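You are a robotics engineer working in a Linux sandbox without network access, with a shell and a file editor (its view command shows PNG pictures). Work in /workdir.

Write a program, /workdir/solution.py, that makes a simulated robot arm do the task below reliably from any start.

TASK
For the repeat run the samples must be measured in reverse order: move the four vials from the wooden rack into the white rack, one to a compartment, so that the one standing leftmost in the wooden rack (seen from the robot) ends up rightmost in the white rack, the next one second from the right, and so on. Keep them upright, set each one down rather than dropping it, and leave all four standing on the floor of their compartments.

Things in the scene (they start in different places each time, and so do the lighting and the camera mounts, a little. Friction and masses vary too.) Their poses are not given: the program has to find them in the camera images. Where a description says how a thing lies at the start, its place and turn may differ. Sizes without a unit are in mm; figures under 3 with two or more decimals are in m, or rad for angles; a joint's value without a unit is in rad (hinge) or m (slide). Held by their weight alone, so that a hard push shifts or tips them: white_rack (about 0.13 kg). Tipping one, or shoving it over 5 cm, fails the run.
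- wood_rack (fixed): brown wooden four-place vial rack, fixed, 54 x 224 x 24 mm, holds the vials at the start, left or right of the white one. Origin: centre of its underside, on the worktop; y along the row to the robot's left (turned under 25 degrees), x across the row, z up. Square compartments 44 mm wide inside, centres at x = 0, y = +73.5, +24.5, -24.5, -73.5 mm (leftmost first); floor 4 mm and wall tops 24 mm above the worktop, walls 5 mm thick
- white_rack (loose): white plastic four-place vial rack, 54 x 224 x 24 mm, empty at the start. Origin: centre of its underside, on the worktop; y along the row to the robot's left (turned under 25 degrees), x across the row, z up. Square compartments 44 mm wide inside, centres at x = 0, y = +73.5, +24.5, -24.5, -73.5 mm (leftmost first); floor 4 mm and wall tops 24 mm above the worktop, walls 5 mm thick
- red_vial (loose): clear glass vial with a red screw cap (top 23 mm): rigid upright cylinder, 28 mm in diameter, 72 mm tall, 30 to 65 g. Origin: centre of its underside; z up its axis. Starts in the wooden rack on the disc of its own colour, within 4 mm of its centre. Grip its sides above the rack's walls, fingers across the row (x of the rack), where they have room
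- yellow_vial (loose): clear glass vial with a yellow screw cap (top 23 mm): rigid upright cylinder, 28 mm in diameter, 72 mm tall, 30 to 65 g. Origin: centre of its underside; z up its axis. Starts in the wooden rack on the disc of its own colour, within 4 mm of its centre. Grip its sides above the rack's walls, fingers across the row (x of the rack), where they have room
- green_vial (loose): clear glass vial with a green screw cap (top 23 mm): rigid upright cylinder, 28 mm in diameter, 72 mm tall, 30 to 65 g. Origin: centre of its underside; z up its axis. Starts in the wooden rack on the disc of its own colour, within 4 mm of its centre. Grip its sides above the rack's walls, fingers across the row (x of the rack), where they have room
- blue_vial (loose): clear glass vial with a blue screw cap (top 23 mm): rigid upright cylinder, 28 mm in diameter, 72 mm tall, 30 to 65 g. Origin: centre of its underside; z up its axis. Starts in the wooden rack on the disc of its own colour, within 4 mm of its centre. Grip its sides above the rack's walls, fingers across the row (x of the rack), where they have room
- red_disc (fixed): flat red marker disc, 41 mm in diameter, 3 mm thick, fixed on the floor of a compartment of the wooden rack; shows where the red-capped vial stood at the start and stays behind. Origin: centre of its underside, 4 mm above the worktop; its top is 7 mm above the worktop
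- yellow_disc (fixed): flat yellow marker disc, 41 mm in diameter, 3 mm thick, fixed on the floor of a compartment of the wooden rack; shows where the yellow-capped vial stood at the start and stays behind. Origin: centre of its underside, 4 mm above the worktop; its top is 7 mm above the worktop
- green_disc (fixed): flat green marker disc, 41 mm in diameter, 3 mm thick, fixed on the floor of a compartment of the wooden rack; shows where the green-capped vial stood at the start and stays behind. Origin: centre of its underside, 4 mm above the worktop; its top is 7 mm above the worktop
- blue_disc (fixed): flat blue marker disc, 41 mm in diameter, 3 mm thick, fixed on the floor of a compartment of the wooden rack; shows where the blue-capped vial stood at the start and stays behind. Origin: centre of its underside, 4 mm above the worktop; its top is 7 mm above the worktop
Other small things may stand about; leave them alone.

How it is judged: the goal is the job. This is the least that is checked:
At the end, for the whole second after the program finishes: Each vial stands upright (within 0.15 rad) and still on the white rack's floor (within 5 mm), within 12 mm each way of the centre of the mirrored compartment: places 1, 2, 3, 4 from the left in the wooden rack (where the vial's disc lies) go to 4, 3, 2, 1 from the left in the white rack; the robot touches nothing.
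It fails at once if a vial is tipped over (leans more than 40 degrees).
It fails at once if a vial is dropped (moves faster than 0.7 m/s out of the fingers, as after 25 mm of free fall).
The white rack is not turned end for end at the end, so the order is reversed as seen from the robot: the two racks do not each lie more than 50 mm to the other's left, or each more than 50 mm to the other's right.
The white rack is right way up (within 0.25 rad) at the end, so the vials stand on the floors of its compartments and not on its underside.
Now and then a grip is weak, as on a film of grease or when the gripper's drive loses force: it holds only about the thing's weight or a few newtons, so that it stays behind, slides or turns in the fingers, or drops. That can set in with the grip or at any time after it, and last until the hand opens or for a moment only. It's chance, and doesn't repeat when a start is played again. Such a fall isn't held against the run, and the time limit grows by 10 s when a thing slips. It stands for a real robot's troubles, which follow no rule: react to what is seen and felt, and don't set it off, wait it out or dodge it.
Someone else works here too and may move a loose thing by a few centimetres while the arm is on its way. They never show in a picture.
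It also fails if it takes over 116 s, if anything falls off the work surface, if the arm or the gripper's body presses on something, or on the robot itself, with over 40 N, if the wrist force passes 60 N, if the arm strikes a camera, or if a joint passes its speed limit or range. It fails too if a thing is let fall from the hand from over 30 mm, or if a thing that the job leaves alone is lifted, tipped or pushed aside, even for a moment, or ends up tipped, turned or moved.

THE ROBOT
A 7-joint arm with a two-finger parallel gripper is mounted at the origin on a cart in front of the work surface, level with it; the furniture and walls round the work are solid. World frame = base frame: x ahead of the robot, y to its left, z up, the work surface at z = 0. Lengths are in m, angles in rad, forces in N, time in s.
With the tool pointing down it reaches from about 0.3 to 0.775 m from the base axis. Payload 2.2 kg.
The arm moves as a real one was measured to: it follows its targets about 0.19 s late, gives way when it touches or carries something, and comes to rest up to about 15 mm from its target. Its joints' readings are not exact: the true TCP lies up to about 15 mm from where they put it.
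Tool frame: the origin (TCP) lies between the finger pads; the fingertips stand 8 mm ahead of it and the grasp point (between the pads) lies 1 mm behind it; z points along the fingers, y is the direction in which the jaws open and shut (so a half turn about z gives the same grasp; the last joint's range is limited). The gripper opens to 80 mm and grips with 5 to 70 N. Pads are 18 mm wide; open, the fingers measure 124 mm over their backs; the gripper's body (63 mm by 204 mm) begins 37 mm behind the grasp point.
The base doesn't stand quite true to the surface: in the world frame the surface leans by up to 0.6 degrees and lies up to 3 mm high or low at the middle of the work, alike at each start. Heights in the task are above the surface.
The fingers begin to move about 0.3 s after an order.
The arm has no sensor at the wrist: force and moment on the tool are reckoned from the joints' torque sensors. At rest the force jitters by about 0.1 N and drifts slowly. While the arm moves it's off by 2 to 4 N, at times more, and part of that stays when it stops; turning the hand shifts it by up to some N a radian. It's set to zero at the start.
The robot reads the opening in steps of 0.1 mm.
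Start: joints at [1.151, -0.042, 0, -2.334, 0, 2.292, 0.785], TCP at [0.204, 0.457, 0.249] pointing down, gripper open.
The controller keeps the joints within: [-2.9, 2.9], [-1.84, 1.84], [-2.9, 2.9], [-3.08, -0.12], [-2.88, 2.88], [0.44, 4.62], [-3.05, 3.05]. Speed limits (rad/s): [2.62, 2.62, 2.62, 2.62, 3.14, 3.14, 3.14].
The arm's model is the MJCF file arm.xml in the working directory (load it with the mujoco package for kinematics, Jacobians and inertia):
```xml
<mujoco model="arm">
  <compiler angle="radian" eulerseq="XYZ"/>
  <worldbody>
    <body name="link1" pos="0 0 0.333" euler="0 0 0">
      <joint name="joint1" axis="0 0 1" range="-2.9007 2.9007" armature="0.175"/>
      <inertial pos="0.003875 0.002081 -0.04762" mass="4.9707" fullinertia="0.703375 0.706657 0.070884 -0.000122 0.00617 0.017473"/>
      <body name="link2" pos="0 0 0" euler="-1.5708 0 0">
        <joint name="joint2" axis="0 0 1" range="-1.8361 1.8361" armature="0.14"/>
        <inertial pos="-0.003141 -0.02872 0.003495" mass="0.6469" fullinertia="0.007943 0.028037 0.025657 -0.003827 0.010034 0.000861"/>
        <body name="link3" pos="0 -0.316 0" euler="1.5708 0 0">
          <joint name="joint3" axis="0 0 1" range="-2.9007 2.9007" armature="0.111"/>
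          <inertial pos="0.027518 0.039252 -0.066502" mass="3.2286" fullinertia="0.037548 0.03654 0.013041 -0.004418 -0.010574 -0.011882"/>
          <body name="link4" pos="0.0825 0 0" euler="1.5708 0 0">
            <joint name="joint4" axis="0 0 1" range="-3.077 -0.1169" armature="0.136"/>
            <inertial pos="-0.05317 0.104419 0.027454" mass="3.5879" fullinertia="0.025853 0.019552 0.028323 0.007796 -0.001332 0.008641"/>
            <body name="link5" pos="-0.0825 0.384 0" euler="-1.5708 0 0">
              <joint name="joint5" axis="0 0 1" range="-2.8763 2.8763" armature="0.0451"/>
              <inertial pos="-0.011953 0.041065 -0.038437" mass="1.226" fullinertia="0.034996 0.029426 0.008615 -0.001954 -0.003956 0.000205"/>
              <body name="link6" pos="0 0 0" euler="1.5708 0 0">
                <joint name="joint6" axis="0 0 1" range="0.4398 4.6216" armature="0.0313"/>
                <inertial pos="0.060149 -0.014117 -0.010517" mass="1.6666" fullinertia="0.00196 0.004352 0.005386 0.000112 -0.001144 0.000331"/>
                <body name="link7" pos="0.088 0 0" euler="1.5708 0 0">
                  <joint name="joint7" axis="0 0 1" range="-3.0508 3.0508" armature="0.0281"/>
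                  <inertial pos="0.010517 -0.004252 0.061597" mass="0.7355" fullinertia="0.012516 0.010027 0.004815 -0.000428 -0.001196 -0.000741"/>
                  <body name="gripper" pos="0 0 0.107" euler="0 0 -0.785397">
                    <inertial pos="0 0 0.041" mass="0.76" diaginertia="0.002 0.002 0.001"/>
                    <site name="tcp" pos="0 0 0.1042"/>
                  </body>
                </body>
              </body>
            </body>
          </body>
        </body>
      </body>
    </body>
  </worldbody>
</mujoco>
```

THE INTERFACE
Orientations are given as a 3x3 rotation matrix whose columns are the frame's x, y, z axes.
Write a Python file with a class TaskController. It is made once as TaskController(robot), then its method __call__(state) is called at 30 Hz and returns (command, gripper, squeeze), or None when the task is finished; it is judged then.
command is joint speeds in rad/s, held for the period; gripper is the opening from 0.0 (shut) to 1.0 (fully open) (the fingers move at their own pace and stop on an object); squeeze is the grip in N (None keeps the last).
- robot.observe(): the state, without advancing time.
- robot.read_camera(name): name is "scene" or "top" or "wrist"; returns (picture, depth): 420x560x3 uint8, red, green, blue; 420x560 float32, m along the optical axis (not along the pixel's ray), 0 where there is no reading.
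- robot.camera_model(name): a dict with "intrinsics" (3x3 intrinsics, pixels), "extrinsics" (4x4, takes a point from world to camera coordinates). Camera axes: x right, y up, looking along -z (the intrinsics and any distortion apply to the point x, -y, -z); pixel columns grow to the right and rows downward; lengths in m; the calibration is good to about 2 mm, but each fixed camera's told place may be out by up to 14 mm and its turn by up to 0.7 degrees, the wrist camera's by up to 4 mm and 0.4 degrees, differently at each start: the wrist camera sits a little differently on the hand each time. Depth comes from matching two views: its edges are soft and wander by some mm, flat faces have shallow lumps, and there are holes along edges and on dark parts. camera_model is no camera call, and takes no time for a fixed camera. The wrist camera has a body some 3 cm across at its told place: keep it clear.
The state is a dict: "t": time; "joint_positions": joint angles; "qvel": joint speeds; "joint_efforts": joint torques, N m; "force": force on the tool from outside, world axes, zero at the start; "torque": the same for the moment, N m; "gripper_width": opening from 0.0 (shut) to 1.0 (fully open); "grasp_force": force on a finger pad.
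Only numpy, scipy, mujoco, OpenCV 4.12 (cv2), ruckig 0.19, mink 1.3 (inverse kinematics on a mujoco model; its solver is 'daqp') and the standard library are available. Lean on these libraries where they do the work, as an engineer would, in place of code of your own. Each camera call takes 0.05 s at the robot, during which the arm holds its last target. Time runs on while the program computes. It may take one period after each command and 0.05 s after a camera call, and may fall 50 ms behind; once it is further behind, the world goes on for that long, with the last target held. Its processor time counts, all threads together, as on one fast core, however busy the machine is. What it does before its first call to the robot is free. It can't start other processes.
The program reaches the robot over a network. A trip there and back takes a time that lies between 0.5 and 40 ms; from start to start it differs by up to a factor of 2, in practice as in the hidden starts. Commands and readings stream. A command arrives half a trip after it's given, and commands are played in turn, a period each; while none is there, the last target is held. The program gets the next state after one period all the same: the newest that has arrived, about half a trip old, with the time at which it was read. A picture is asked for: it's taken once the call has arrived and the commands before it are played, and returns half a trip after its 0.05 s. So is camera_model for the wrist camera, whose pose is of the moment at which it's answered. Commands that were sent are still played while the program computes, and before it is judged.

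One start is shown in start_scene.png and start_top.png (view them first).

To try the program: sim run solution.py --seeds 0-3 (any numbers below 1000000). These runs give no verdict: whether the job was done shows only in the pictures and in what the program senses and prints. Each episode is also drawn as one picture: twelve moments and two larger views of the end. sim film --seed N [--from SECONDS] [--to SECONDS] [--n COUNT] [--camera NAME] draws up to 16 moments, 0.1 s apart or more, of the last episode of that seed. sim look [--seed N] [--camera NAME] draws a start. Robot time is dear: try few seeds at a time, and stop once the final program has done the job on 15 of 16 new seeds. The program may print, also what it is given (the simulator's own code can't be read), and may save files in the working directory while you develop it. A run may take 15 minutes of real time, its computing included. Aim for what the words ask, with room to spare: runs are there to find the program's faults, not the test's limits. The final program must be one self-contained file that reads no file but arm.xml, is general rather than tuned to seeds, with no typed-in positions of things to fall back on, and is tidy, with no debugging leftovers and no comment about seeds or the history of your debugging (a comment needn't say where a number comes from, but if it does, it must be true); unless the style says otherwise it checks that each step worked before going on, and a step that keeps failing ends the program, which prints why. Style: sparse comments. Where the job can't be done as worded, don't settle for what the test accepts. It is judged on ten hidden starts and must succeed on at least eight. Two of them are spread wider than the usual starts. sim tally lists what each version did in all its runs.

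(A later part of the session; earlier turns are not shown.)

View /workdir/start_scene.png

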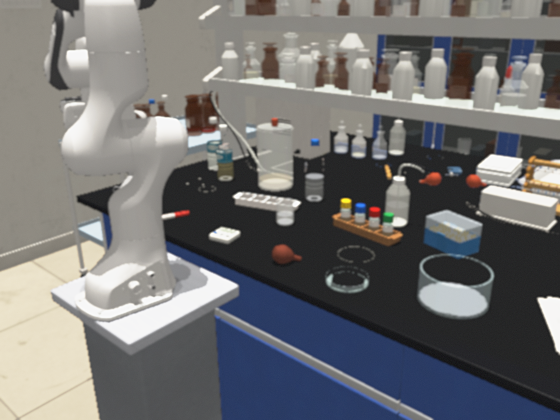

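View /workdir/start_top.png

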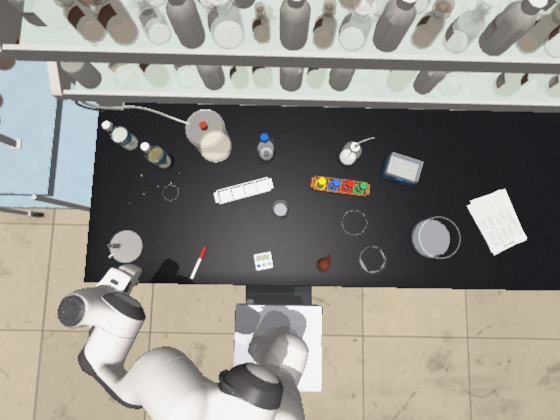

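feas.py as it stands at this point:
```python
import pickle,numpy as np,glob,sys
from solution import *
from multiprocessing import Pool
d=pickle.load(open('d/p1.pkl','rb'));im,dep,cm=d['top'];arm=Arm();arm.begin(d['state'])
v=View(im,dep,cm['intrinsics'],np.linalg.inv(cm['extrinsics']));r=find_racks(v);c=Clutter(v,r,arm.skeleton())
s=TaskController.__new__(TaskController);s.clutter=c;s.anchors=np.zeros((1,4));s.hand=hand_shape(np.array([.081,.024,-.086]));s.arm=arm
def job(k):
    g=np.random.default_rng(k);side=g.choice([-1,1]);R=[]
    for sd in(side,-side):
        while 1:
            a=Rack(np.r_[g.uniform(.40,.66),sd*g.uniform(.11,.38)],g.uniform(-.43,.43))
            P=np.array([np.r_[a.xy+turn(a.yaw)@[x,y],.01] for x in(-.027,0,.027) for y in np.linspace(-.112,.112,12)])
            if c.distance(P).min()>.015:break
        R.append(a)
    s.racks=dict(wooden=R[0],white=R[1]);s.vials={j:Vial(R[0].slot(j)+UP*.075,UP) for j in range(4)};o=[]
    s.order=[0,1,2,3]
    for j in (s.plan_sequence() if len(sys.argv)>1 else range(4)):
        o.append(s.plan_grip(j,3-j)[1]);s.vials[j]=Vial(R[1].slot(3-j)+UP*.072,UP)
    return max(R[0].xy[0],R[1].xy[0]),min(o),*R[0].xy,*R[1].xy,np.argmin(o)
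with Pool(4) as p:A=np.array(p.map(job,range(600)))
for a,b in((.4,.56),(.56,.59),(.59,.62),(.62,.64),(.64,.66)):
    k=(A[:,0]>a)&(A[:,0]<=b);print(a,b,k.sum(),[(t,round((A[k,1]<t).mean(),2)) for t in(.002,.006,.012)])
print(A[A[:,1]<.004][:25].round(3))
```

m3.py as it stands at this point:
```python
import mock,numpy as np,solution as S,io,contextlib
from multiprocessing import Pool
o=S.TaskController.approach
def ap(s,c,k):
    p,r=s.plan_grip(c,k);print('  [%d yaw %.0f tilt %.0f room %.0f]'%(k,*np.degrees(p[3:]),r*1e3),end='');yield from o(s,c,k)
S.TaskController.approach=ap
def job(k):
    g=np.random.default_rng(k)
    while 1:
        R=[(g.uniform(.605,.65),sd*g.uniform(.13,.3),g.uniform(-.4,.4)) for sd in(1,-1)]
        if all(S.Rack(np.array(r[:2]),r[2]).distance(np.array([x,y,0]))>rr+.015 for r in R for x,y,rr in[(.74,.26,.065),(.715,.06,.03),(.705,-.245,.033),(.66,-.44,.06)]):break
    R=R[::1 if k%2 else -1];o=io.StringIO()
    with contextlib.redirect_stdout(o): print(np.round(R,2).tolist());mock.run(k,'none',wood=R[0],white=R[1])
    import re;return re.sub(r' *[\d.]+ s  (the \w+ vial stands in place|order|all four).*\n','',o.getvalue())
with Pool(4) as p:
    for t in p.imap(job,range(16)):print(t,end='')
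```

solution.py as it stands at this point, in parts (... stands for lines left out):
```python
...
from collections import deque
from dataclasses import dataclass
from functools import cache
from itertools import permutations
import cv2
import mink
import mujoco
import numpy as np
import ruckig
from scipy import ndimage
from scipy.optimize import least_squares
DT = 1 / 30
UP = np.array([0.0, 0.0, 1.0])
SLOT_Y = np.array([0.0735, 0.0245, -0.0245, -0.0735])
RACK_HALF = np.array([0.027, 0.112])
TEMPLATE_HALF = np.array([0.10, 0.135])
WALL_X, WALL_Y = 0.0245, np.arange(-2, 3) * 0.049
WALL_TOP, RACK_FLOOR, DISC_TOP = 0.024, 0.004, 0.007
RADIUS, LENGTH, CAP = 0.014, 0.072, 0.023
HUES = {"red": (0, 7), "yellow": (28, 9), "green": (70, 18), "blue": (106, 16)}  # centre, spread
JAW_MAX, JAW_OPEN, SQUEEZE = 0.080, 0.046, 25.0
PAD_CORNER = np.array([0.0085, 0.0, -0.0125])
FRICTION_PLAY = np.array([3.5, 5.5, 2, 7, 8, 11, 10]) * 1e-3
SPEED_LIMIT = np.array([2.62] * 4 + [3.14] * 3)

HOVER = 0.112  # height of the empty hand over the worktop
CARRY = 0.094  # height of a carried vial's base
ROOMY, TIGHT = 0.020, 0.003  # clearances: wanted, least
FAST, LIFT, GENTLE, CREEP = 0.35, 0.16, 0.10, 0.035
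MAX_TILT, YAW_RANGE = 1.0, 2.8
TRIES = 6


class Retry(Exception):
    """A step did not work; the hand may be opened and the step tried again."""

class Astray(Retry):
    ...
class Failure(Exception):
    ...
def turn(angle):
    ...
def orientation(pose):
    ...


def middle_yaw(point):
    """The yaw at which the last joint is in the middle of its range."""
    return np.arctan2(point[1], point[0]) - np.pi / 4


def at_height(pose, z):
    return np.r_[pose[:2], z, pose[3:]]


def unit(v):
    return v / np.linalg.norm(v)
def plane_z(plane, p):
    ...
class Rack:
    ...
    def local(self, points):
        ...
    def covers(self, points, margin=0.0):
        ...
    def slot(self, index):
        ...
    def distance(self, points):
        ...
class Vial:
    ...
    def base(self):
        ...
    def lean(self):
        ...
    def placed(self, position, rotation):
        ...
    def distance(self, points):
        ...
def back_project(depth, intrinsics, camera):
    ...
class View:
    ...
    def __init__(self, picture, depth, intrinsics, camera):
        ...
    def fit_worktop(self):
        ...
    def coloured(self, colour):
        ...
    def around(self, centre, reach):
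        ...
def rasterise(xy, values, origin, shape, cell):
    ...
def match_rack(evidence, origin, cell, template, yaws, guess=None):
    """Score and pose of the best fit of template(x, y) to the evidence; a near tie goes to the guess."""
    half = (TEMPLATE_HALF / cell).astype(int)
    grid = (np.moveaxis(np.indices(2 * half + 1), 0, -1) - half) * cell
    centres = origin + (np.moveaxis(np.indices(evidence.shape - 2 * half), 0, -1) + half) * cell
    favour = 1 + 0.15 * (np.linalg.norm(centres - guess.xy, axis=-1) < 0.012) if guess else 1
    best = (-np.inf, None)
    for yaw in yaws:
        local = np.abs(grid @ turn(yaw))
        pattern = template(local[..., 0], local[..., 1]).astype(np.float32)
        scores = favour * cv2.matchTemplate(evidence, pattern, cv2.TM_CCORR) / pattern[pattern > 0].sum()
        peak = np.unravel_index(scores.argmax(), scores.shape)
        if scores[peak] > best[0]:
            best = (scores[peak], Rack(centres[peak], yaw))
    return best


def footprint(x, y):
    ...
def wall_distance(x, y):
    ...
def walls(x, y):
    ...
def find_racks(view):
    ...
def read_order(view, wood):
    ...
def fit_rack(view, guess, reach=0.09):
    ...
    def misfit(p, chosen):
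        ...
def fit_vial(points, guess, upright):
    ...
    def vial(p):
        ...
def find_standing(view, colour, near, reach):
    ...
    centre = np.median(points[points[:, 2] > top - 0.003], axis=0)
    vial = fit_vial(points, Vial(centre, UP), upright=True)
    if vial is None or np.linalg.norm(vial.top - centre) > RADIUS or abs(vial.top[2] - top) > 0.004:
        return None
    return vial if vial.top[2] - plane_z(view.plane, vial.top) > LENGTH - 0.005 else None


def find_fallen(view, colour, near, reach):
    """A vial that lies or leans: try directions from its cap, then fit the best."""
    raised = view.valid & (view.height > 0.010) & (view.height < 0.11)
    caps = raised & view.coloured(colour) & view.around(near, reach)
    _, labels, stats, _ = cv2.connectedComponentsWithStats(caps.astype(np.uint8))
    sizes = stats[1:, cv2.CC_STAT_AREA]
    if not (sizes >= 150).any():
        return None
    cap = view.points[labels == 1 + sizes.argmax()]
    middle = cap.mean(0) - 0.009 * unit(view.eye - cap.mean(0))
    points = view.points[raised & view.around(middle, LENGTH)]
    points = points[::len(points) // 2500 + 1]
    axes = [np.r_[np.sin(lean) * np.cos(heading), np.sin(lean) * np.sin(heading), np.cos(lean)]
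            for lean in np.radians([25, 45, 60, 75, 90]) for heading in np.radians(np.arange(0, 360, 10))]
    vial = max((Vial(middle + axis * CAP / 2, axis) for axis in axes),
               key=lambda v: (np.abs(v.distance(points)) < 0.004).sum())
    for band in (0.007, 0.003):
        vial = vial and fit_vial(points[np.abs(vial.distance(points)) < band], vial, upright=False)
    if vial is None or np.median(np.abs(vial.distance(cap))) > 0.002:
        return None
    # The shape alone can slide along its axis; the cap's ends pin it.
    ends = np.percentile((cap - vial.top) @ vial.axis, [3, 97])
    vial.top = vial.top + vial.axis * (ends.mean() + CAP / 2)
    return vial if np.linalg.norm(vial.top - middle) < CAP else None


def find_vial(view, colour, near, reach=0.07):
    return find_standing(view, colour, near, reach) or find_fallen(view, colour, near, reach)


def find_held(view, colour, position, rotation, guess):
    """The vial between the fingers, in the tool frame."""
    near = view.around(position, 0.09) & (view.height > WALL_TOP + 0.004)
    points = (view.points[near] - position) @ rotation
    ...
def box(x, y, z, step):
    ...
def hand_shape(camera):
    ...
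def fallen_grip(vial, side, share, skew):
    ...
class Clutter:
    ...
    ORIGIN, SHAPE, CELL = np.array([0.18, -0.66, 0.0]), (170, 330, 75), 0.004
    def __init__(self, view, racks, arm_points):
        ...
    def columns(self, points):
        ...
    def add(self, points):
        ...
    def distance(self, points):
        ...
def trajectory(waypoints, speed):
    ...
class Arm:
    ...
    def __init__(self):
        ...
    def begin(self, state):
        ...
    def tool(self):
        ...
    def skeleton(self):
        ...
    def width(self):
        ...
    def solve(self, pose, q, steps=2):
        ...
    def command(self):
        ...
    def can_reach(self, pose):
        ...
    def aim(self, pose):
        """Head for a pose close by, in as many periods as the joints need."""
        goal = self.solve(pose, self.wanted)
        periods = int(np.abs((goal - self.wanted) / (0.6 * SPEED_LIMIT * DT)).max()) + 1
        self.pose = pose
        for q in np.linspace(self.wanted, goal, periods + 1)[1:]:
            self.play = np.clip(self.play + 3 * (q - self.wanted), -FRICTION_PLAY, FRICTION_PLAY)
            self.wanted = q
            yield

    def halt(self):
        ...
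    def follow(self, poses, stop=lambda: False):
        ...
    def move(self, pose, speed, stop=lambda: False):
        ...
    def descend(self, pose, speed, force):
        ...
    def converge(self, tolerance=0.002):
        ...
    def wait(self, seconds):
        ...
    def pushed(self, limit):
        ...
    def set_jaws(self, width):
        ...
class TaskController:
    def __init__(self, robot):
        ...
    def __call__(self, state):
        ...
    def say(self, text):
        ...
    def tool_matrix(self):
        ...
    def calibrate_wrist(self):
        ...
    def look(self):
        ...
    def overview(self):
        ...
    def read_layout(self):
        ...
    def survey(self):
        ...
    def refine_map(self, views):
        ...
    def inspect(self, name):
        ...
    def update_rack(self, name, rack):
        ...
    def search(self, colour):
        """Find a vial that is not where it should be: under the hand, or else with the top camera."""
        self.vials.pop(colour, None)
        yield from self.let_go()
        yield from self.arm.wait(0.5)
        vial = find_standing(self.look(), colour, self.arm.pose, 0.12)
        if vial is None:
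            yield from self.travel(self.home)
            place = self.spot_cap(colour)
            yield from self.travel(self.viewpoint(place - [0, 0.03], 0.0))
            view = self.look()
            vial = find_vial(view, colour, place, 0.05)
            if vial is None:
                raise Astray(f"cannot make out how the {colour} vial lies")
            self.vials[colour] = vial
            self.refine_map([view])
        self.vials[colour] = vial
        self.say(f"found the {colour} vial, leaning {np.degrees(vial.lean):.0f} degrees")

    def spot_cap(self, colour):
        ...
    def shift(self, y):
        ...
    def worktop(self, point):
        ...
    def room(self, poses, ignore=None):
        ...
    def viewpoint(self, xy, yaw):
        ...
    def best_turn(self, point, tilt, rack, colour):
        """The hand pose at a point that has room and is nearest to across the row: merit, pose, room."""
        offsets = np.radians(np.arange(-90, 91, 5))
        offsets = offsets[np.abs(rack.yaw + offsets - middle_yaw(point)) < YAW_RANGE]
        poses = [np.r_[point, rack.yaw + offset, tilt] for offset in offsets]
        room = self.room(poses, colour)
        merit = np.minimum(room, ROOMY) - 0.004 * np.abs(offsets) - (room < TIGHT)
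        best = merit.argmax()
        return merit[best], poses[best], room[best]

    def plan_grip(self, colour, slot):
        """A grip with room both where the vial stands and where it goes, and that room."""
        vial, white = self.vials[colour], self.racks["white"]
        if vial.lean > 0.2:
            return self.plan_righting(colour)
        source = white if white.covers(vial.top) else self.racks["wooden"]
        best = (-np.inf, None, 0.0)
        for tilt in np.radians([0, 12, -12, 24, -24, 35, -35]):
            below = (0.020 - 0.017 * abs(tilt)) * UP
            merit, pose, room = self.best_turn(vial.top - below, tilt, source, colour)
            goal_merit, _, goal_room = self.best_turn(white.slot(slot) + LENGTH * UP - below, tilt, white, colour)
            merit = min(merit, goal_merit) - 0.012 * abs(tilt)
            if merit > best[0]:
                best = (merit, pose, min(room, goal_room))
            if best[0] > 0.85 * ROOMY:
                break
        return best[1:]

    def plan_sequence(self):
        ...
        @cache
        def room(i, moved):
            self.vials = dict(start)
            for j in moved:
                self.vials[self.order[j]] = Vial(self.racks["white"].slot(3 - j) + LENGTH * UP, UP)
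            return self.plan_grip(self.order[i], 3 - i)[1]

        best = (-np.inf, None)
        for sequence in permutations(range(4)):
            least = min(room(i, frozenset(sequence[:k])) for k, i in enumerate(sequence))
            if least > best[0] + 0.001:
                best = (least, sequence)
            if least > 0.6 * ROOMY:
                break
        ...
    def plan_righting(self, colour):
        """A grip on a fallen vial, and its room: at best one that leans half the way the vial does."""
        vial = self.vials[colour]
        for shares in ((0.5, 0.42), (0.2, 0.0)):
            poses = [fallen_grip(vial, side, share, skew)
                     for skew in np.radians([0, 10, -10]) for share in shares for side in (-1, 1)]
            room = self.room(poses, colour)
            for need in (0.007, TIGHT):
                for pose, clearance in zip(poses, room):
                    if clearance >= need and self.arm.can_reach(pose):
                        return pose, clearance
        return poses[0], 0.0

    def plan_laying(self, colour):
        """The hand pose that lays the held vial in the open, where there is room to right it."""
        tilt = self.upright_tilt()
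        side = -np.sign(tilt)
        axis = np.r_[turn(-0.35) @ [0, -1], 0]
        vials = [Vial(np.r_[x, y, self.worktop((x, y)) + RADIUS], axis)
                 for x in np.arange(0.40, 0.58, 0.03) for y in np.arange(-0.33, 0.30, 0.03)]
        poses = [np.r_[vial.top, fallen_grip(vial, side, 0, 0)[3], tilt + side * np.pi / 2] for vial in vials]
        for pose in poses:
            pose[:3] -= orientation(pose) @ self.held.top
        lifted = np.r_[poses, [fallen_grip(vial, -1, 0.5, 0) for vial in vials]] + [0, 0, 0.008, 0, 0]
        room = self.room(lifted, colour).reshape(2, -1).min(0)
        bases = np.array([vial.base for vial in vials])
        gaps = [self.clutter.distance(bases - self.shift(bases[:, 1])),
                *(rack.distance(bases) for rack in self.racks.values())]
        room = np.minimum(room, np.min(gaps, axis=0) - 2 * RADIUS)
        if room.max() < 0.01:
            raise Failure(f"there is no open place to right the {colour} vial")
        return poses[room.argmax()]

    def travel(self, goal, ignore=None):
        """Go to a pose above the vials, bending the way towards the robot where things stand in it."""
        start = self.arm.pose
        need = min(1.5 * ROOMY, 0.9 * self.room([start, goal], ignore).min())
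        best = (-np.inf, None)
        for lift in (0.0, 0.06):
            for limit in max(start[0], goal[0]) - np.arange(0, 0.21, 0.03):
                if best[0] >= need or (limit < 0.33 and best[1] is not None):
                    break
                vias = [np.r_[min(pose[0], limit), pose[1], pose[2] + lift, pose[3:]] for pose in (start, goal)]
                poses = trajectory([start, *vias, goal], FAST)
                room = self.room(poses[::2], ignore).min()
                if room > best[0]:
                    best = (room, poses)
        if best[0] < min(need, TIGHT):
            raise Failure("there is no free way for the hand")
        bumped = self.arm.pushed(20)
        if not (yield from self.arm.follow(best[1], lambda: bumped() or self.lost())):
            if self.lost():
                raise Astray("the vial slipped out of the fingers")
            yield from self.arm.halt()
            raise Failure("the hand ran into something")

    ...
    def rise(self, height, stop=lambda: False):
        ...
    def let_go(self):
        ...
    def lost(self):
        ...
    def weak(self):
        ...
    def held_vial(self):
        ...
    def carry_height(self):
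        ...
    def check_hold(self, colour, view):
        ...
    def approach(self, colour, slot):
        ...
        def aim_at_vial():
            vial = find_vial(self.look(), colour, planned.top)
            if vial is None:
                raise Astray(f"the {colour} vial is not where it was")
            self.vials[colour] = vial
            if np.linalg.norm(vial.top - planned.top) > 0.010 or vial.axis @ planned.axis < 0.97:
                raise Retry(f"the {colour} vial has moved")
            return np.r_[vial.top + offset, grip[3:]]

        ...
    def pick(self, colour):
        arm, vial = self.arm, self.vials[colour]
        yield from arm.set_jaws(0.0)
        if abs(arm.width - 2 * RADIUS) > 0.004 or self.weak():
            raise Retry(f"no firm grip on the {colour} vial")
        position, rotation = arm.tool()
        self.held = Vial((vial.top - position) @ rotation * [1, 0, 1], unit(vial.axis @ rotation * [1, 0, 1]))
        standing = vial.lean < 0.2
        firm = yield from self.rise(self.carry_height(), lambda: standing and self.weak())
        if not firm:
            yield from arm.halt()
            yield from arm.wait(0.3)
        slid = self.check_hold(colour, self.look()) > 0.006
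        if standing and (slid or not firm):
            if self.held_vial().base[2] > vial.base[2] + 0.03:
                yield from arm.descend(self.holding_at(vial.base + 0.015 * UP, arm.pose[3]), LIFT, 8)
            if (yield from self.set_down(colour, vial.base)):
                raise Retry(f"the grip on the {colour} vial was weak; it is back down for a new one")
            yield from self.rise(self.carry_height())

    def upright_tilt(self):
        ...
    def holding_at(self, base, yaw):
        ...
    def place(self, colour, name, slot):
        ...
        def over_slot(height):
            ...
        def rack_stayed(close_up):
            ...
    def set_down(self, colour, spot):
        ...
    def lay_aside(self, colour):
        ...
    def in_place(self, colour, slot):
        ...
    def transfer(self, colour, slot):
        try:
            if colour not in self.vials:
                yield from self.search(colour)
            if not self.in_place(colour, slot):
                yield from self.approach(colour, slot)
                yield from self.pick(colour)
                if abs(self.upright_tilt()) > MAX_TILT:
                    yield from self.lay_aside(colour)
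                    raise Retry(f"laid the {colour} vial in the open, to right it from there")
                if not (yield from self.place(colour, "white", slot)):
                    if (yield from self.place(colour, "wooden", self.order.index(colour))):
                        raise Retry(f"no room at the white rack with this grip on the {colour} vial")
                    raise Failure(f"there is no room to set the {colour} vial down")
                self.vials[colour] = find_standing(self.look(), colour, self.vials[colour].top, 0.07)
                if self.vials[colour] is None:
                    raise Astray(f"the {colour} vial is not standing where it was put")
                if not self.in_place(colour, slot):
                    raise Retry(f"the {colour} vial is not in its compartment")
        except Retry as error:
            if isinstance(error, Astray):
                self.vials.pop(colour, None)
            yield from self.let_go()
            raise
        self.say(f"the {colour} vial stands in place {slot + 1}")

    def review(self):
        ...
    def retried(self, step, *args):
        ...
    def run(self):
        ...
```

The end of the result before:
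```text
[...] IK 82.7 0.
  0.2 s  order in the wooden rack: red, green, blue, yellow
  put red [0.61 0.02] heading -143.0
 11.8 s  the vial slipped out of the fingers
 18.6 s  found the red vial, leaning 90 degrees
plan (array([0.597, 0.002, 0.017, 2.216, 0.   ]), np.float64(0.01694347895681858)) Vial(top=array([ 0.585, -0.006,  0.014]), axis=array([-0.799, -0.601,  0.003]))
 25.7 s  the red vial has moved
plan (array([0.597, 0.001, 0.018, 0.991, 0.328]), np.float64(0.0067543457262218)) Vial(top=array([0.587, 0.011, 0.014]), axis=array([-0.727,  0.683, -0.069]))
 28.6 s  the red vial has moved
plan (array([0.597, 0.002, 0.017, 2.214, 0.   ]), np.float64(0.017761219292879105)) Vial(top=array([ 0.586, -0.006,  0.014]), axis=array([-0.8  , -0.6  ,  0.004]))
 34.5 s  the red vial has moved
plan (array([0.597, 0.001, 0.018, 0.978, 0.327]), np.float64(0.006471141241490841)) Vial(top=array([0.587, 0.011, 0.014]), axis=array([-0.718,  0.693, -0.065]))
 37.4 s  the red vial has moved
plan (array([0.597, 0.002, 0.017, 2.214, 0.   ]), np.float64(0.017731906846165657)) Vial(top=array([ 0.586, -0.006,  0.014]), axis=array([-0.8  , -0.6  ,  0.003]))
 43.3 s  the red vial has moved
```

```bash
cd /workdir; export OMP_NUM_THREADS=1; cat > ik.py <<'E'
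import numpy as np,mink
from solution import *
from multiprocessing import Pool
np.set_printoptions(precision=2,suppress=True,linewidth=200)
def job(c):
    arm=Arm();arm.posture.set_cost(np.array([0,0,c[0],0,c[1],0,0.]));g=np.random.default_rng(0);o=[];Q=[];bad=[]
    for run in range(40):
        q=np.array([1.151,-.042,0,-2.334,0,2.292,.785]);p=np.r_[.204,.457,.249,-.42,0];E=V=0
        for k in range(8):
            xy=np.r_[g.uniform(.42,.66),g.uniform(-.36,.36)];n=np.r_[xy,g.uniform(.06,.16),g.uniform(-1.8,min(1.8,middle_yaw(xy)+2.8)),g.uniform(-.62,.62)];e=v=0
            for x in trajectory([p,n],FAST):
                r=arm.solve(x,q);v=max(v,(abs(r-q)/DT/SPEED_LIMIT).max());q=r;e=max(e,np.linalg.norm(arm.reach.compute_error(arm.config)[:3]));Q.append(q)
            o.append((e*1e3,v));
            if e>.004:bad.append(np.r_[n,q,e*1e3].round(2).tolist())
            p=n
    o=np.array(o);return c,'err mm',np.percentile(o[:,0],[50,95,99,100]),'speed',np.percentile(o[:,1],[50,95,99,100]),np.abs(Q).max(0),len(bad),bad[:2]
with Pool(4) as p:
    for r in p.map(job,[(.01,0),(.01,.01),(.01,.02),(.005,.01),(.005,.015),(.005,.005),(.003,.015),(.007,.03)]):print(*r)
E
python ik.py
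```

```text
(0.01, 0) err mm [   0.      0.1     0.68 1451.02] speed [ 0.45  1.32  2.9  40.54] [2.81 1.69 2.84 3.02 2.82 4.56 2.99] 3 [[0.44, 0.02, 0.08, 1.11, -0.59, -0.03, 0.42, -0.0, -2.19, 0.27, 2.04, -2.11, 78.19], [0.42, 0.14, 0.16, -1.47, -0.42, 0.15, -0.02, 0.0, -2.73, -1.02, 3.12, 1.85, 30.65]]
(0.01, 0.01) err mm [  0.07   1.32 170.38 312.28] speed [ 0.46  1.37  5.53 12.01] [2.68 1.78 2.56 3.02 2.27 3.78 2.77] 12 [[0.44, 0.27, 0.15, -0.86, -0.6, 0.15, 0.22, 0.29, -2.66, -0.34, 3.47, 0.84, 13.15], [0.54, -0.23, 0.16, 1.26, 0.57, -0.66, 0.31, 0.23, -2.45, -0.07, 3.32, -2.44, 5.48]]
(0.01, 0.02) err mm [  0.15   1.87 170.39 312.28] speed [0.46 1.44 4.86 6.56] [2.84 1.53 2.66 3.02 0.96 3.77 2.76] 12 [[0.44, -0.18, 0.12, -0.45, 0.61, 0.92, 0.58, -1.12, -2.4, -0.11, 2.49, -0.41, 4.93], [0.45, 0.08, 0.09, -0.41, -0.4, -0.99, 0.45, 1.0, -2.65, 0.0, 3.05, -0.43, 10.53]]
(0.005, 0.01) err mm [  0.04   0.55 170.39 312.21] speed [0.46 1.48 3.85 8.44] [2.84 1.53 2.68 3.02 0.97 3.77 2.76] 8 [[0.45, 0.08, 0.09, -0.41, -0.4, -0.99, 0.45, 1.01, -2.65, 0.0, 3.05, -0.43, 11.99], [0.54, 0.04, 0.09, -0.16, -0.56, -1.03, 0.67, 0.95, -2.3, 0.08, 2.71, -0.9, 12.46]]
(0.005, 0.015) err mm [   0.06    5.56  405.73 1018.8 ] speed [ 0.46  2.03 14.8  19.34] [2.84 1.78 2.84 3.02 2.04 3.76 2.99] 17 [[0.51, -0.05, 0.11, 1.72, 0.34, -2.84, -0.22, 2.84, -2.52, 0.54, 3.02, -2.99, 22.6], [0.49, -0.17, 0.15, 1.28, 0.01, -2.64, -0.3, 2.33, -2.32, 0.37, 2.51, -2.65, 22.58]]
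(0.005, 0.005) err mm [ 0.02  0.35  2.26 13.99] speed [0.46 1.33 3.22 7.17] [2.68 1.78 2.58 3.02 2.27 3.78 2.77] 2 [[0.44, 0.27, 0.15, -0.86, -0.6, 1.06, 0.21, -0.36, -2.37, 2.03, 3.07, -1.21, 4.39], [0.51, -0.19, 0.06, -1.69, 0.61, 1.87, -1.7, -1.58, -1.58, -1.42, 1.03, 1.28, 13.99]]
(0.003, 0.015) err mm [   0.03    4.32  326.93 1018.61] speed [ 0.48  1.86 10.33 20.18] [2.84 1.77 2.84 3.02 2.15 3.76 2.99] 18 [[0.59, 0.32, 0.07, 1.31, -0.55, 2.84, -1.47, -1.85, -1.2, -0.88, 1.54, -1.27, 9.66], [0.51, -0.05, 0.11, 1.72, 0.34, -2.84, -0.22, 2.84, -2.52, 0.54, 3.02, -2.99, 22.6]]
(0.007, 0.03) err mm [  0.15  10.17 288.88 484.98] speed [ 0.48  1.76  6.95 19.76] [2.84 1.75 2.84 3.02 1.8  3.76 2.99] 34 [[0.48, 0.28, 0.08, -1.35, -0.26, 2.84, -0.55, -2.39, -2.26, -1.14, 2.71, 1.94, 6.92], [0.56, 0.04, 0.14, 0.22, -0.26, 2.36, -0.48, -2.33, -2.14, -0.13, 2.41, -0.93, 6.27]]
```

```bash
cd /workdir; python - <<'E'
import numpy as np
from solution import *
np.set_printoptions(precision=2,suppress=True)
arm=Arm()
for z in(.06,.16):
  for r in(.4,.45,.5,.55,.6,.65,.7,.75):
    q=np.array([0,.3,0,-2.2,0,2.4,.8]);o=[]
    for l in(0,6,12,18,24,30,35,45):
        q=arm.solve(np.r_[r,0,z,-np.pi/2,-np.radians(l)],q,12);o.append(q[5])
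    print(z,r,np.array(o))
E
```

```text
0.06 0.4 [2.91 3.08 3.25 3.44 3.63 3.83 4.   4.32]
0.06 0.45 [2.84 3.   3.17 3.35 3.53 3.72 3.87 4.18]
0.06 0.5 [2.76 2.92 3.09 3.26 3.44 3.61 3.76 4.05]
0.06 0.55 [2.68 2.84 3.   3.17 3.34 3.51 3.66 3.94]
0.06 0.6 [2.59 2.75 2.92 3.08 3.25 3.42 3.55 3.82]
0.06 0.65 [2.49 2.65 2.82 2.99 3.15 3.32 3.45 3.72]
0.06 0.7 [2.37 2.55 2.72 2.88 3.05 3.21 3.35 3.61]
0.06 0.75 [2.23 2.42 2.59 2.77 2.93 3.1  3.23 3.49]
0.16 0.4 [2.6  2.74 2.9  3.07 3.25 3.44 3.61 3.98]
0.16 0.45 [2.57 2.72 2.88 3.04 3.22 3.4  3.56 3.89]
0.16 0.5 [2.52 2.68 2.83 3.   3.17 3.34 3.5  3.8 ]
0.16 0.55 [2.47 2.62 2.78 2.94 3.11 3.28 3.43 3.72]
0.16 0.6 [2.4  2.56 2.72 2.88 3.04 3.21 3.35 3.64]
0.16 0.65 [2.32 2.48 2.64 2.8  2.97 3.14 3.27 3.55]
0.16 0.7 [2.22 2.39 2.55 2.72 2.89 3.05 3.19 3.46]
0.16 0.75 [2.09 2.27 2.45 2.62 2.79 2.96 3.09 3.36]
```

```bash
cd /workdir; export OMP_NUM_THREADS=1; python - <<'E'
s=open('solution.py').read()
def rep(a,b):
    global s
    assert s.count(a)==1,a
    s=s.replace(a,b)
rep("""        offsets = offsets[np.abs(rack.yaw + offsets - middle_yaw(point)) < YAW_RANGE]
""","""        offsets = offsets[[suits_wrist(np.r_[point, rack.yaw + offset, tilt]) for offset in offsets]]
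""")
rep("def at_height(",'''def suits_wrist(pose):
    """Within the last joint's range, and not leaning so far towards the base that the wrist is straight."""
    turned = np.clip(pose[3] - np.arctan2(pose[1], pose[0]), -np.pi / 2, np.pi / 2)
    most = max(0.07, 0.30 + 1.1 * (np.hypot(pose[0], pose[1]) - 0.6))
    return bool(abs(pose[3] - middle_yaw(pose)) < YAW_RANGE and pose[4] * np.sin(turned) < most)


def at_height(''')
rep("if clearance >= need and self.arm.can_reach(pose):","if clearance >= need and suits_wrist(pose) and self.arm.can_reach(pose):")
rep("for skew in np.radians([0, 10, -10])","for skew in np.radians([0, 10, -10, 20, -20])")
rep("""        axis = np.r_[turn(-0.35) @ [0, -1], 0]
        vials = [Vial(np.r_[x, y, self.worktop((x, y)) + RADIUS], axis)
""","""        vials = [Vial(np.r_[x, y, self.worktop((x, y)) + RADIUS], np.r_[turn(0.15) @ unit(np.r_[y, -x]), 0])
""")
rep("""        periods = int(""","""        if np.linalg.norm(self.reach.compute_error(self.config)) > 0.01:
            raise Failure("the arm cannot follow the planned way")
        periods = int(""")
rep('''def find_fallen(view, colour, near, reach):
    """A vial that lies or leans: try directions from its cap, then fit the best."""''','''def find_fallen(view, colour, near, reach, axes=FALLEN_AXES):
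    """A vial that lies or leans: try the axes from its cap, then fit the best."""''')
rep('''    axes = [np.r_[np.sin(lean) * np.cos(heading), np.sin(lean) * np.sin(heading), np.cos(lean)]
            for lean in np.radians([25, 45, 60, 75, 90]) for heading in np.radians(np.arange(0, 360, 10))]
''','')
rep("\nJAW_MAX,","""FALLEN_AXES = [np.r_[np.sin(lean) * np.cos(heading), np.sin(lean) * np.sin(heading), np.cos(lean)]
               for lean in np.radians([25, 45, 60, 75, 90]) for heading in np.radians(np.arange(0, 360, 10))]

JAW_MAX,""")
rep('''def find_vial(view, colour, near, reach=0.07):
    return find_standing(view, colour, near, reach) or find_fallen(view, colour, near, reach)
''','''def find_again(view, colour, vial):
    if vial.lean < UPRIGHT:
        return find_standing(view, colour, vial.top, 0.07)
    return find_fallen(view, colour, vial.top, 0.05, [vial.axis])
''')
rep("find_vial(self.look(), colour, planned.top)","find_again(self.look(), colour, planned)")
rep("find_vial(view, colour, place, 0.05)","find_standing(view, colour, place, 0.05) or find_fallen(view, colour, place, 0.05)")
rep("find_standing(self.look(), colour, self.vials[colour].top, 0.07)","find_again(self.look(), colour, self.vials[colour])")
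rep("vial.lean > 0.2:","vial.lean >= UPRIGHT:");rep("vial.lean < 0.2\n","vial.lean < UPRIGHT\n")
rep("MAX_TILT, YAW_RANGE = 1.0, 2.8","UPRIGHT, MAX_TILT, YAW_RANGE = 0.2, 1.0, 2.8")
open('solution.py','w').write(s)
k=open('ik.py').read()
k=k.replace("            xy=np.r_","            n=None\n            while n is None or not suits_wrist(n): xy=np.r_").replace(";e=v=0","\n            e=v=0").replace("default_rng(0)","default_rng(c[2])")
k=k[:k.index("    for r in p.map")]+"    for r in p.map(job,[(.01,0,i) for i in range(4)]):print(*r)\n"
open('ik.py','w').write(k)
E
python ik.py; python feas.py 1 | head -5; python m3.py | grep "RESULT\|Stopped" | sed 's/.*RESULT/RESULT/'; python mock.py lie:3,5,6,7,8,9,10,12,13,15,16,18 | grep "RESULT\|Stopped"
```

```text
(0.01, 0, 0) err mm [0.   0.   0.01 0.42] speed [0.42 0.83 0.99 1.08] [1.15 1.37 0.01 2.86 1.11 2.97 2.84] 0 []
(0.01, 0, 1) err mm [  0.     0.01 257.71 322.08] speed [ 0.45  0.88  2.61 18.91] [1.15 1.59 0.71 2.93 1.09 2.96 2.88] 9 [[0.64, 0.29, 0.13, 0.63, 0.27, 0.47, 0.69, 0.0, -1.58, -0.36, 2.29, -0.71, 14.17], [0.65, -0.3, 0.09, 0.63, -0.58, -0.51, 1.31, 0.0, -0.52, 0.23, 1.31, -1.93, 84.56]]
(0.01, 0, 2) err mm [0.   0.   0.01 0.06] speed [0.42 0.85 1.15 1.35] [1.15 1.16 0.01 2.93 1.04 3.04 2.83] 0 []
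(0.01, 0, 3) err mm [  0.     0.    17.   149.83] speed [ 0.45  0.91  6.63 13.02] [1.15 1.48 0.04 2.93 1.22 3.   2.82] 6 [[0.66, 0.34, 0.09, -1.38, 0.42, 0.44, 1.19, 0.0, -0.73, 0.1, 1.51, 1.02, 149.83], [0.65, 0.11, 0.16, -0.08, 0.03, 0.17, 0.52, 0.0, -1.79, -0.04, 2.3, -0.51, 42.25]]
0.4 0.56 309 [(0.002, np.float64(0.0)), (0.006, np.float64(0.0)), (0.012, np.float64(0.0))]
0.56 0.59 106 [(0.002, np.float64(0.0)), (0.006, np.float64(0.0)), (0.012, np.float64(0.0))]
0.59 0.62 120 [(0.002, np.float64(0.0)), (0.006, np.float64(0.01)), (0.012, np.float64(0.06))]
0.62 0.64 51 [(0.002, np.float64(0.0)), (0.006, np.float64(0.04)), (0.012, np.float64(0.25))]
0.64 0.66 14 [(0.002, np.float64(0.0)), (0.006, np.float64(0.0)), (0.012, np.float64(0.0))]
  [3 yaw -20 tilt 0 room 21]  [2 yaw -5 tilt 0 room 15]  [1 yaw -70 tilt -24 room 4]  [0 yaw 70 tilt 0 room 0]Stopped: there is no room for the hand to move the blue vial
RESULT 0 none FAIL 48 s set()
RESULT 1 none OK 67 s set()
RESULT 2 none OK 64 s set()
RESULT 3 none OK 63 s set()
  [2 yaw 47 tilt 12 room 20]  [3 yaw -63 tilt -24 room 4]  [1 yaw 12 tilt 0 room 0]Stopped: there is no room for the hand to move the yellow vial
RESULT 4 none FAIL 34 s set()
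RESULT 5 none OK 67 s set()
RESULT 6 none OK 65 s set()
RESULT 7 none OK 68 s set()
RESULT 8 none OK 64 s set()
RESULT 9 none OK 67 s set()
RESULT 10 none OK 65 s set()
RESULT 11 none OK 67 s set()
  [3 yaw -12 tilt 0 room 19]  [2 yaw -7 tilt 35 room 12]  [1 yaw 33 tilt 12 room 11]  [0 yaw 68 tilt 0 room 0]Stopped: there is no room for the hand to move the red vial
RESULT 12 none FAIL 49 s set()
RESULT 13 none OK 67 s set()
RESULT 14 none OK 68 s set()
RESULT 15 none OK 68 s set()
Stopped: 6 tries failed, the last with: no firm grip on the blue vial
RESULT 3 lie FAIL 84 s set()
RESULT 5 lie OK 86 s set()
RESULT 6 lie OK 104 s set()
Stopped: the arm cannot follow the planned way
RESULT 7 lie FAIL 72 s {('hand', 'yellow')}
RESULT 8 lie OK 107 s set()
RESULT 9 lie OK 92 s set()
Stopped: 6 tries failed, the last with: no firm grip on the yellow vial
RESULT 10 lie FAIL 87 s set()
RESULT 12 lie OK 89 s set()
RESULT 13 lie OK 88 s set()
Stopped: cannot set the blue vial down in the wooden rack
RESULT 15 lie FAIL 136 s set()
RESULT 16 lie OK 85 s set()
RESULT 18 lie OK 110 s set()
```

```bash
cd /workdir; export OMP_NUM_THREADS=1; python - <<'E'
s=open('solution.py').read()
def rep(a,b):
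    global s
    assert s.count(a)==1,a
    s=s.replace(a,b)
i=s.index("def suits_wrist");j=s.index("def at_height(")
s=s[:i]+'''def suits_arm(pose):
    """Within reach and the last joint's range, and not leaning so that the wrist would pass through straight."""
    radius, turned = np.hypot(pose[0], pose[1]), pose[3] - np.arctan2(pose[1], pose[0])
    inwards = pose[4] * np.sin(np.clip(turned, -np.pi / 2, np.pi / 2))
    bent = abs(turned) < 1.1 or inwards < max(0.07, 0.30 + 1.1 * (radius - 0.6))
    within = radius - 0.21 * np.sin(pose[4]) * np.sin(turned) < 0.775
    return bool(bent and within and abs(pose[3] - middle_yaw(pose)) < YAW_RANGE)


'''+s[j:]
s=s.replace("suits_wrist","suits_arm")
rep("[0, 10, -10, 20, -20]","[0, 10, -10]")
rep("""        offsets = offsets[[suits_arm(np.r_[point, rack.yaw + offset, tilt]) for offset in offsets]]
        poses = [np.r_[point, rack.yaw + offset, tilt] for offset in offsets]
        room = self.room(poses, colour)
""","""        poses = [np.r_[point, rack.yaw + offset, tilt] for offset in offsets]
        room = self.room(poses, colour) * [suits_arm(pose) for pose in poses]
""")
rep("""        best = (-np.inf, None)
        for lift in""","""        straighten = self.held is None and abs(goal[4] - start[4]) > 0.1
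        best = (-np.inf, None)
        for lift in""")
rep("""                vias = [np.r_[min(pose[0], limit), pose[1], pose[2] + lift, pose[3:]] for pose in (start, goal)]
""","""                vias = [np.r_[min(x, limit), y, z + lift, yaw, 0.0 if straighten else tilt]
                        for x, y, z, yaw, tilt in (start, goal)]
""")
open('solution.py','w').write(s)
k=open('ik.py').read().replace("suits_wrist","suits_arm")
k=k.replace("g.uniform(-.62,.62)]","g.uniform(-.62,.62) if k%2==0 or g.random()<.02 else p[4]]").replace("trajectory([p,n],FAST)","trajectory([p,np.r_[p[:4],0],np.r_[n[:4],0],n] if abs(p[4]-n[4])>.1 else [p,n],FAST)")
open('ik.py','w').write(k)
E
python ik.py; python m3.py | grep "RESULT\|Stopped" | sed 's/.*RESULT/RESULT/'; python mock.py lie:3,5,6,7,8,9,10,12,13,15,16,18 | grep "RESULT\|Stopped"
```

```text
(0.01, 0, 0) err mm [0.   0.01 0.01 0.02] speed [0.4  0.76 1.02 1.38] [1.15 1.04 0.   2.94 1.74 3.   2.79] 0 []
(0.01, 0, 1) err mm [0.   0.01 0.01 0.04] speed [0.37 0.74 1.09 1.44] [1.15 1.07 0.01 2.94 1.71 3.02 2.88] 0 []
(0.01, 0, 2) err mm [0.   0.01 0.04 0.08] speed [0.39 0.91 1.49 1.93] [1.15 1.07 0.01 2.88 2.03 3.04 2.91] 0 []
(0.01, 0, 3) err mm [0.   0.01 0.02 0.03] speed [0.4  0.85 1.17 1.53] [1.15 1.06 0.11 2.94 1.75 3.01 2.99] 0 []
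  [3 yaw -20 tilt 0 room 21]  [2 yaw -5 tilt 0 room 15]  [1 yaw -70 tilt -24 room 4]  [0 yaw 70 tilt 0 room 0]Stopped: there is no room for the hand to move the blue vial
RESULT 0 none FAIL 47 s set()
RESULT 1 none OK 68 s set()
RESULT 2 none OK 64 s set()
RESULT 3 none OK 65 s set()
  [2 yaw 47 tilt 12 room 20]  [3 yaw -68 tilt -24 room 4]  [1 yaw 12 tilt 0 room 0]Stopped: there is no room for the hand to move the yellow vial
RESULT 4 none FAIL 35 s set()
RESULT 5 none OK 69 s set()
RESULT 6 none OK 66 s set()
RESULT 7 none OK 69 s set()
RESULT 8 none OK 64 s set()
RESULT 9 none OK 69 s set()
RESULT 10 none OK 66 s set()
RESULT 11 none OK 69 s set()
  [3 yaw -12 tilt 0 room 19]  [2 yaw -7 tilt 35 room 12]  [1 yaw 33 tilt 12 room 11]  [0 yaw 68 tilt 0 room 0]Stopped: there is no room for the hand to move the red vial
RESULT 12 none FAIL 49 s set()
RESULT 13 none OK 68 s set()
RESULT 14 none OK 70 s set()
RESULT 15 none OK 69 s set()
Stopped: there is no room for the hand to move the blue vial
RESULT 3 lie FAIL 59 s set()
RESULT 5 lie OK 79 s set()
RESULT 6 lie OK 96 s set()
RESULT 7 lie OK 99 s set()
RESULT 8 lie OK 85 s set()
RESULT 9 lie OK 93 s set()
RESULT 10 lie OK 101 s set()
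RESULT 12 lie OK 93 s set()
RESULT 13 lie OK 85 s set()
RESULT 15 lie OK 100 s set()
RESULT 16 lie OK 86 s set()
Stopped: there is no room to set the red vial down
RESULT 18 lie FAIL 45 s set()
```

```bash
cd /workdir; awk 'length>120{print "long",FNR}' solution.py; sim run solution.py --seeds 122,300-307 2>&1 | tee d/f2.txt | grep -v "stands in place\|printed\|drawn"
```

```text
seed 122: ran (77.58 s, 4.01 s of it while the program computed)
  peaks (forces smoothed over 0.04 s; joint_speed as a share of its limit): {'wrist_N': 3.65, 'joint_speed': 0.53}; upsets: ['white_rack was moved 25 mm at 3.4 s']
      1.2 s  order in the wooden rack: red, green, blue, yellow
     15.8 s  the grip on the red vial was weak; it is back down for a new one
     76.2 s  all four vials stand in the white rack in reverse order
seed 300: ran (73.54 s, 3.17 s of it while the program computed)
  peaks (forces smoothed over 0.04 s; joint_speed as a share of its limit): {'wrist_N': 3.41, 'joint_speed': 0.38}; upsets: ['white_rack was moved 15 mm at 2.6 s']
      1.2 s  order in the wooden rack: green, blue, yellow, red
     57.4 s  the grip on the red vial was weak; it is back down for a new one
     72.1 s  all four vials stand in the white rack in reverse order
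seed 301: ran (69.67 s, 3.32 s of it while the program computed)
  peaks (forces smoothed over 0.04 s; joint_speed as a share of its limit): {'wrist_N': 3.01, 'joint_speed': 0.57}; upsets: ['white_rack was moved 23 mm at 2.5 s']
      1.3 s  order in the wooden rack: red, yellow, blue, green
     68.2 s  all four vials stand in the white rack in reverse order
seed 302: ran (69.71 s, 3.21 s of it while the program computed)
  peaks (forces smoothed over 0.04 s; joint_speed as a share of its limit): {'wrist_N': 3.23, 'joint_speed': 0.37}; upsets: ['white_rack was moved 35 mm at 2.8 s']
      1.3 s  order in the wooden rack: blue, yellow, red, green
     68.3 s  all four vials stand in the white rack in reverse order
seed 303: ran (70.95 s, 2.92 s of it while the program computed)
  peaks (forces smoothed over 0.04 s; joint_speed as a share of its limit): {'wrist_N': 2.67, 'joint_speed': 0.43}
      1.4 s  order in the wooden rack: red, green, yellow, blue
     69.5 s  all four vials stand in the white rack in reverse order
seed 304: ran (68.07 s, 3.61 s of it while the program computed)
  peaks (forces smoothed over 0.04 s; joint_speed as a share of its limit): {'wrist_N': 2.98, 'joint_speed': 0.34}
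      1.6 s  order in the wooden rack: blue, yellow, red, green
     66.7 s  all four vials stand in the white rack in reverse order
seed 305: ran (69.46 s, 3.0 s of it while the program computed)
  peaks (forces smoothed over 0.04 s; joint_speed as a share of its limit): {'wrist_N': 2.0, 'joint_speed': 0.38}; upsets: ['white_rack was moved 32 mm at 2.4 s']
      1.5 s  order in the wooden rack: yellow, blue, green, red
     68.0 s  all four vials stand in the white rack in reverse order
seed 306: ran (79.43 s, 3.4 s of it while the program computed)
  peaks (forces smoothed over 0.04 s; joint_speed as a share of its limit): {'wrist_N': 7.29, 'joint_speed': 0.56}; upsets: ['white_rack was moved 31 mm at 2.6 s']
      1.6 s  order in the wooden rack: blue, yellow, red, green
     46.2 s  the grip on the red vial was weak; it is back down for a new one
     78.0 s  all four vials stand in the white rack in reverse order
seed 307: ran (63.57 s, 3.01 s of it while the program computed)
  peaks (forces smoothed over 0.04 s; joint_speed as a share of its limit): {'wrist_N': 4.72, 'joint_speed': 0.44}
      1.1 s  order in the wooden rack: yellow, red, blue, green
     62.2 s  all four vials stand in the white rack in reverse order
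9 run
```

```bash
cd /workdir; sim run solution.py --seeds 308-315 2>&1 | tee d/f3.txt | grep -v "stands in place\|printed\|drawn"; sim tally | tail -3
python - <<'E'
import re,cv2,numpy as np
t=open('d/f2.txt').read()+open('d/f3.txt').read();o=[]
for s,f in re.findall(r'seed (\d+) drawn, picture: (\S+)',t):
    if s=='122':continue
    im=cv2.imread(f);im=np.hstack([im[675:1125,150:450],im[790:1015,740:1040].repeat(2,0).repeat(2,1)]);im=cv2.resize(im,None,fx=.55,fy=.55,interpolation=cv2.INTER_AREA);cv2.putText(im,s,(2,20),0,.7,(0,255,255),2);o.append(im)
cv2.imwrite('a.png',np.vstack([np.hstack(o[i:i+4]) for i in range(0,16,4)]))
E
```

View /workdir/a.png

```text
seed 308: ran (74.28 s, 3.51 s of it while the program computed)
  peaks (forces smoothed over 0.04 s; joint_speed as a share of its limit): {'wrist_N': 3.12, 'joint_speed': 0.4}; upsets: ['white_rack was moved 21 mm at 2.4 s']
      1.4 s  order in the wooden rack: blue, green, red, yellow
     59.0 s  the grip on the yellow vial was weak; it is back down for a new one
     72.8 s  all four vials stand in the white rack in reverse order
seed 309: ran (64.58 s, 4.03 s of it while the program computed)
  peaks (forces smoothed over 0.04 s; joint_speed as a share of its limit): {'wrist_N': 3.25, 'joint_speed': 0.35}
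      1.6 s  order in the wooden rack: blue, green, red, yellow
     63.1 s  all four vials stand in the white rack in reverse order
seed 310: ran (80.08 s, 4.08 s of it while the program computed)
  peaks (forces smoothed over 0.04 s; joint_speed as a share of its limit): {'wrist_N': 4.31, 'joint_speed': 0.38}
      1.7 s  order in the wooden rack: green, blue, yellow, red
     33.8 s  the grip on the blue vial was weak; it is back down for a new one
     78.6 s  all four vials stand in the white rack in reverse order
seed 311: ran (66.03 s, 3.14 s of it while the program computed)
  peaks (forces smoothed over 0.04 s; joint_speed as a share of its limit): {'wrist_N': 2.3, 'joint_speed': 0.43}
      1.0 s  order in the wooden rack: blue, red, yellow, green
     64.6 s  all four vials stand in the white rack in reverse order
seed 312: ran (65.92 s, 3.19 s of it while the program computed)
  peaks (forces smoothed over 0.04 s; joint_speed as a share of its limit): {'wrist_N': 2.77, 'joint_speed': 0.44}; upsets: ['white_rack was moved 31 mm at 3.3 s']
      0.8 s  order in the wooden rack: blue, red, yellow, green
     64.5 s  all four vials stand in the white rack in reverse order
seed 313: ran (76.35 s, 4.03 s of it while the program computed)
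  peaks (forces smoothed over 0.04 s; joint_speed as a share of its limit): {'wrist_N': 2.81, 'joint_speed': 0.52}; upsets: ['white_rack was moved 16 mm at 3.7 s']
      1.4 s  order in the wooden rack: blue, red, green, yellow
     75.0 s  all four vials stand in the white rack in reverse order
seed 314: ran (67.47 s, 3.8 s of it while the program computed)
  peaks (forces smoothed over 0.04 s; joint_speed as a share of its limit): {'wrist_N': 3.6, 'joint_speed': 0.41}; upsets: ['white_rack was moved 18 mm at 2.9 s']
      1.4 s  order in the wooden rack: green, yellow, red, blue
     66.0 s  all four vials stand in the white rack in reverse order
seed 315: ran (70.28 s, 2.91 s of it while the program computed)
  peaks (forces smoothed over 0.04 s; joint_speed as a share of its limit): {'wrist_N': 3.15, 'joint_speed': 0.45}
      1.1 s  order in the wooden rack: blue, red, green, yellow
     41.7 s  the grip on the green vial was weak; it is back down for a new one
     68.9 s  all four vials stand in the white rack in reverse order
8 run
version 7, dev.py: 7 runs, on seeds 106,122-123,132,140,143,145; peak wrist force 4 N, highest fall 0 mm, largest shift of a thing to be left alone 0 mm
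version 8, solution.py: 8 runs, on seeds 200-207; peak wrist force 6 N, highest fall 0 mm, largest shift of a thing to be left alone 0 mm
version 9, solution.py as it stands: 17 runs, on seeds 122,300-315; peak wrist force 7 N, highest fall 0 mm, largest shift of a thing to be left alone 0 mm
```

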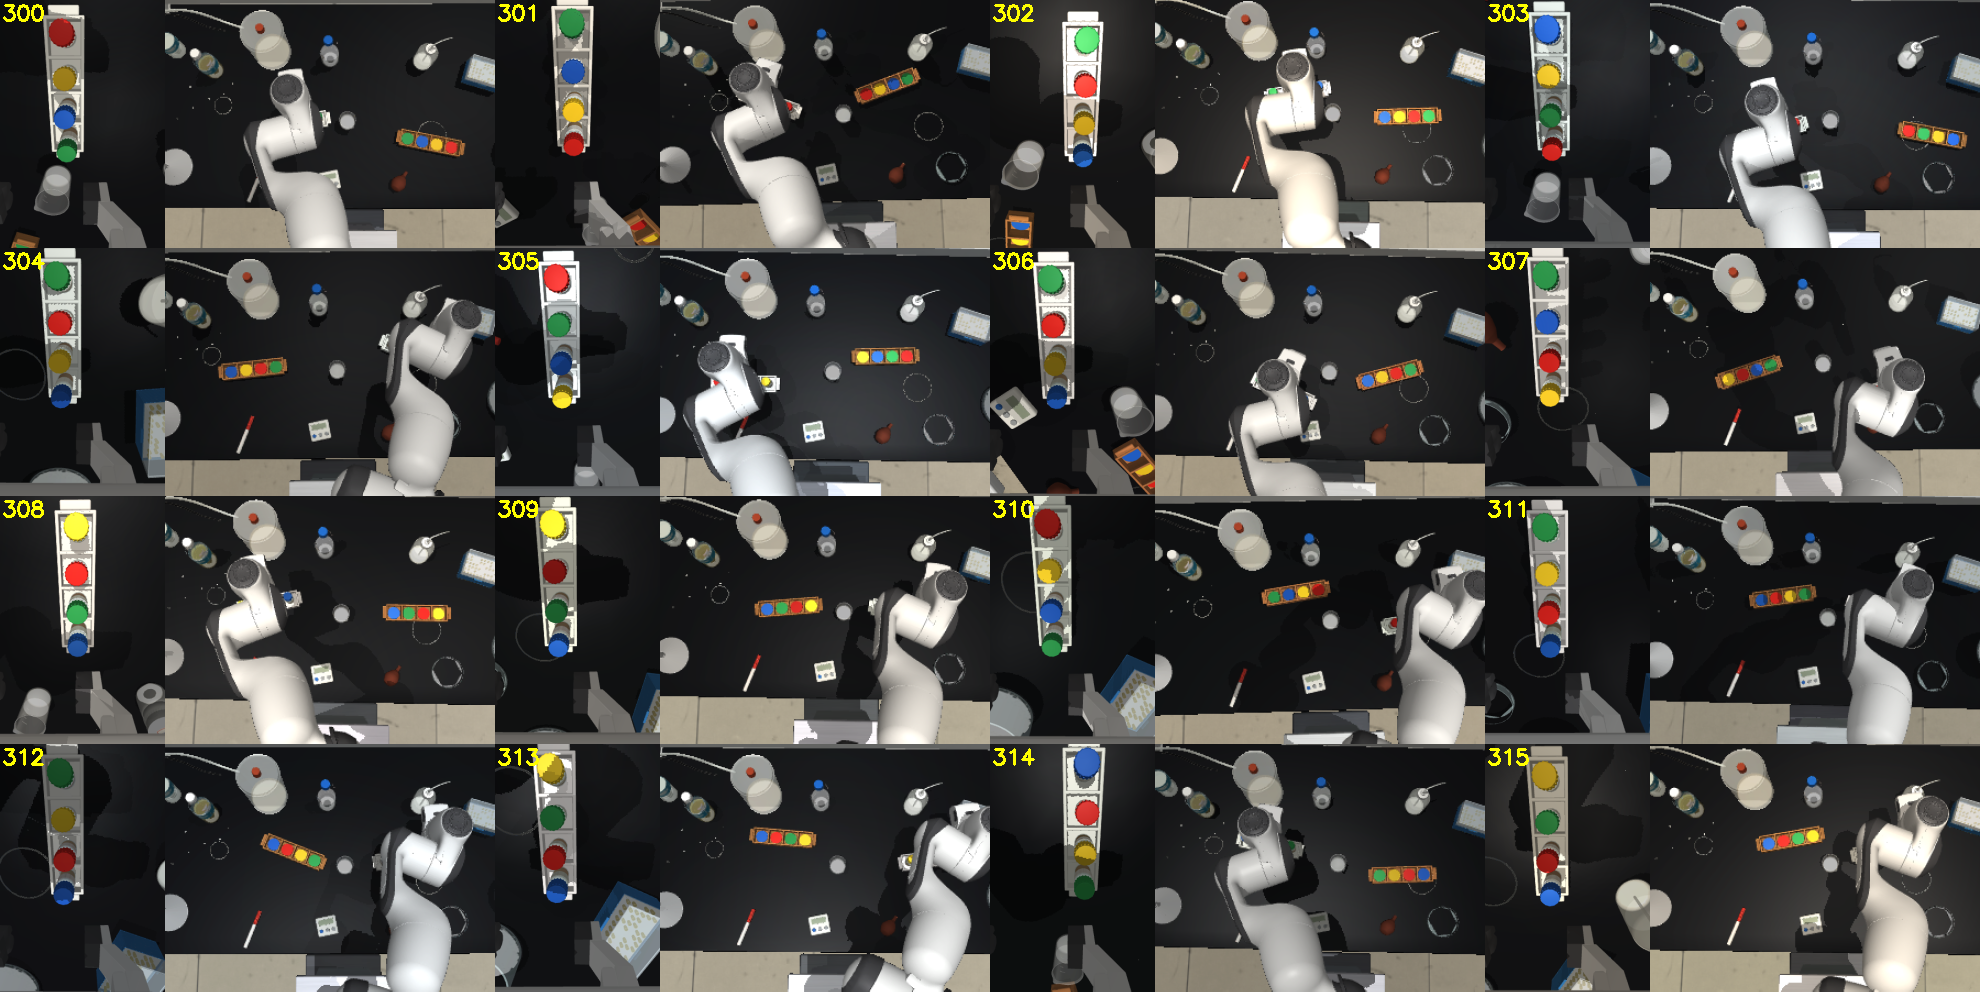

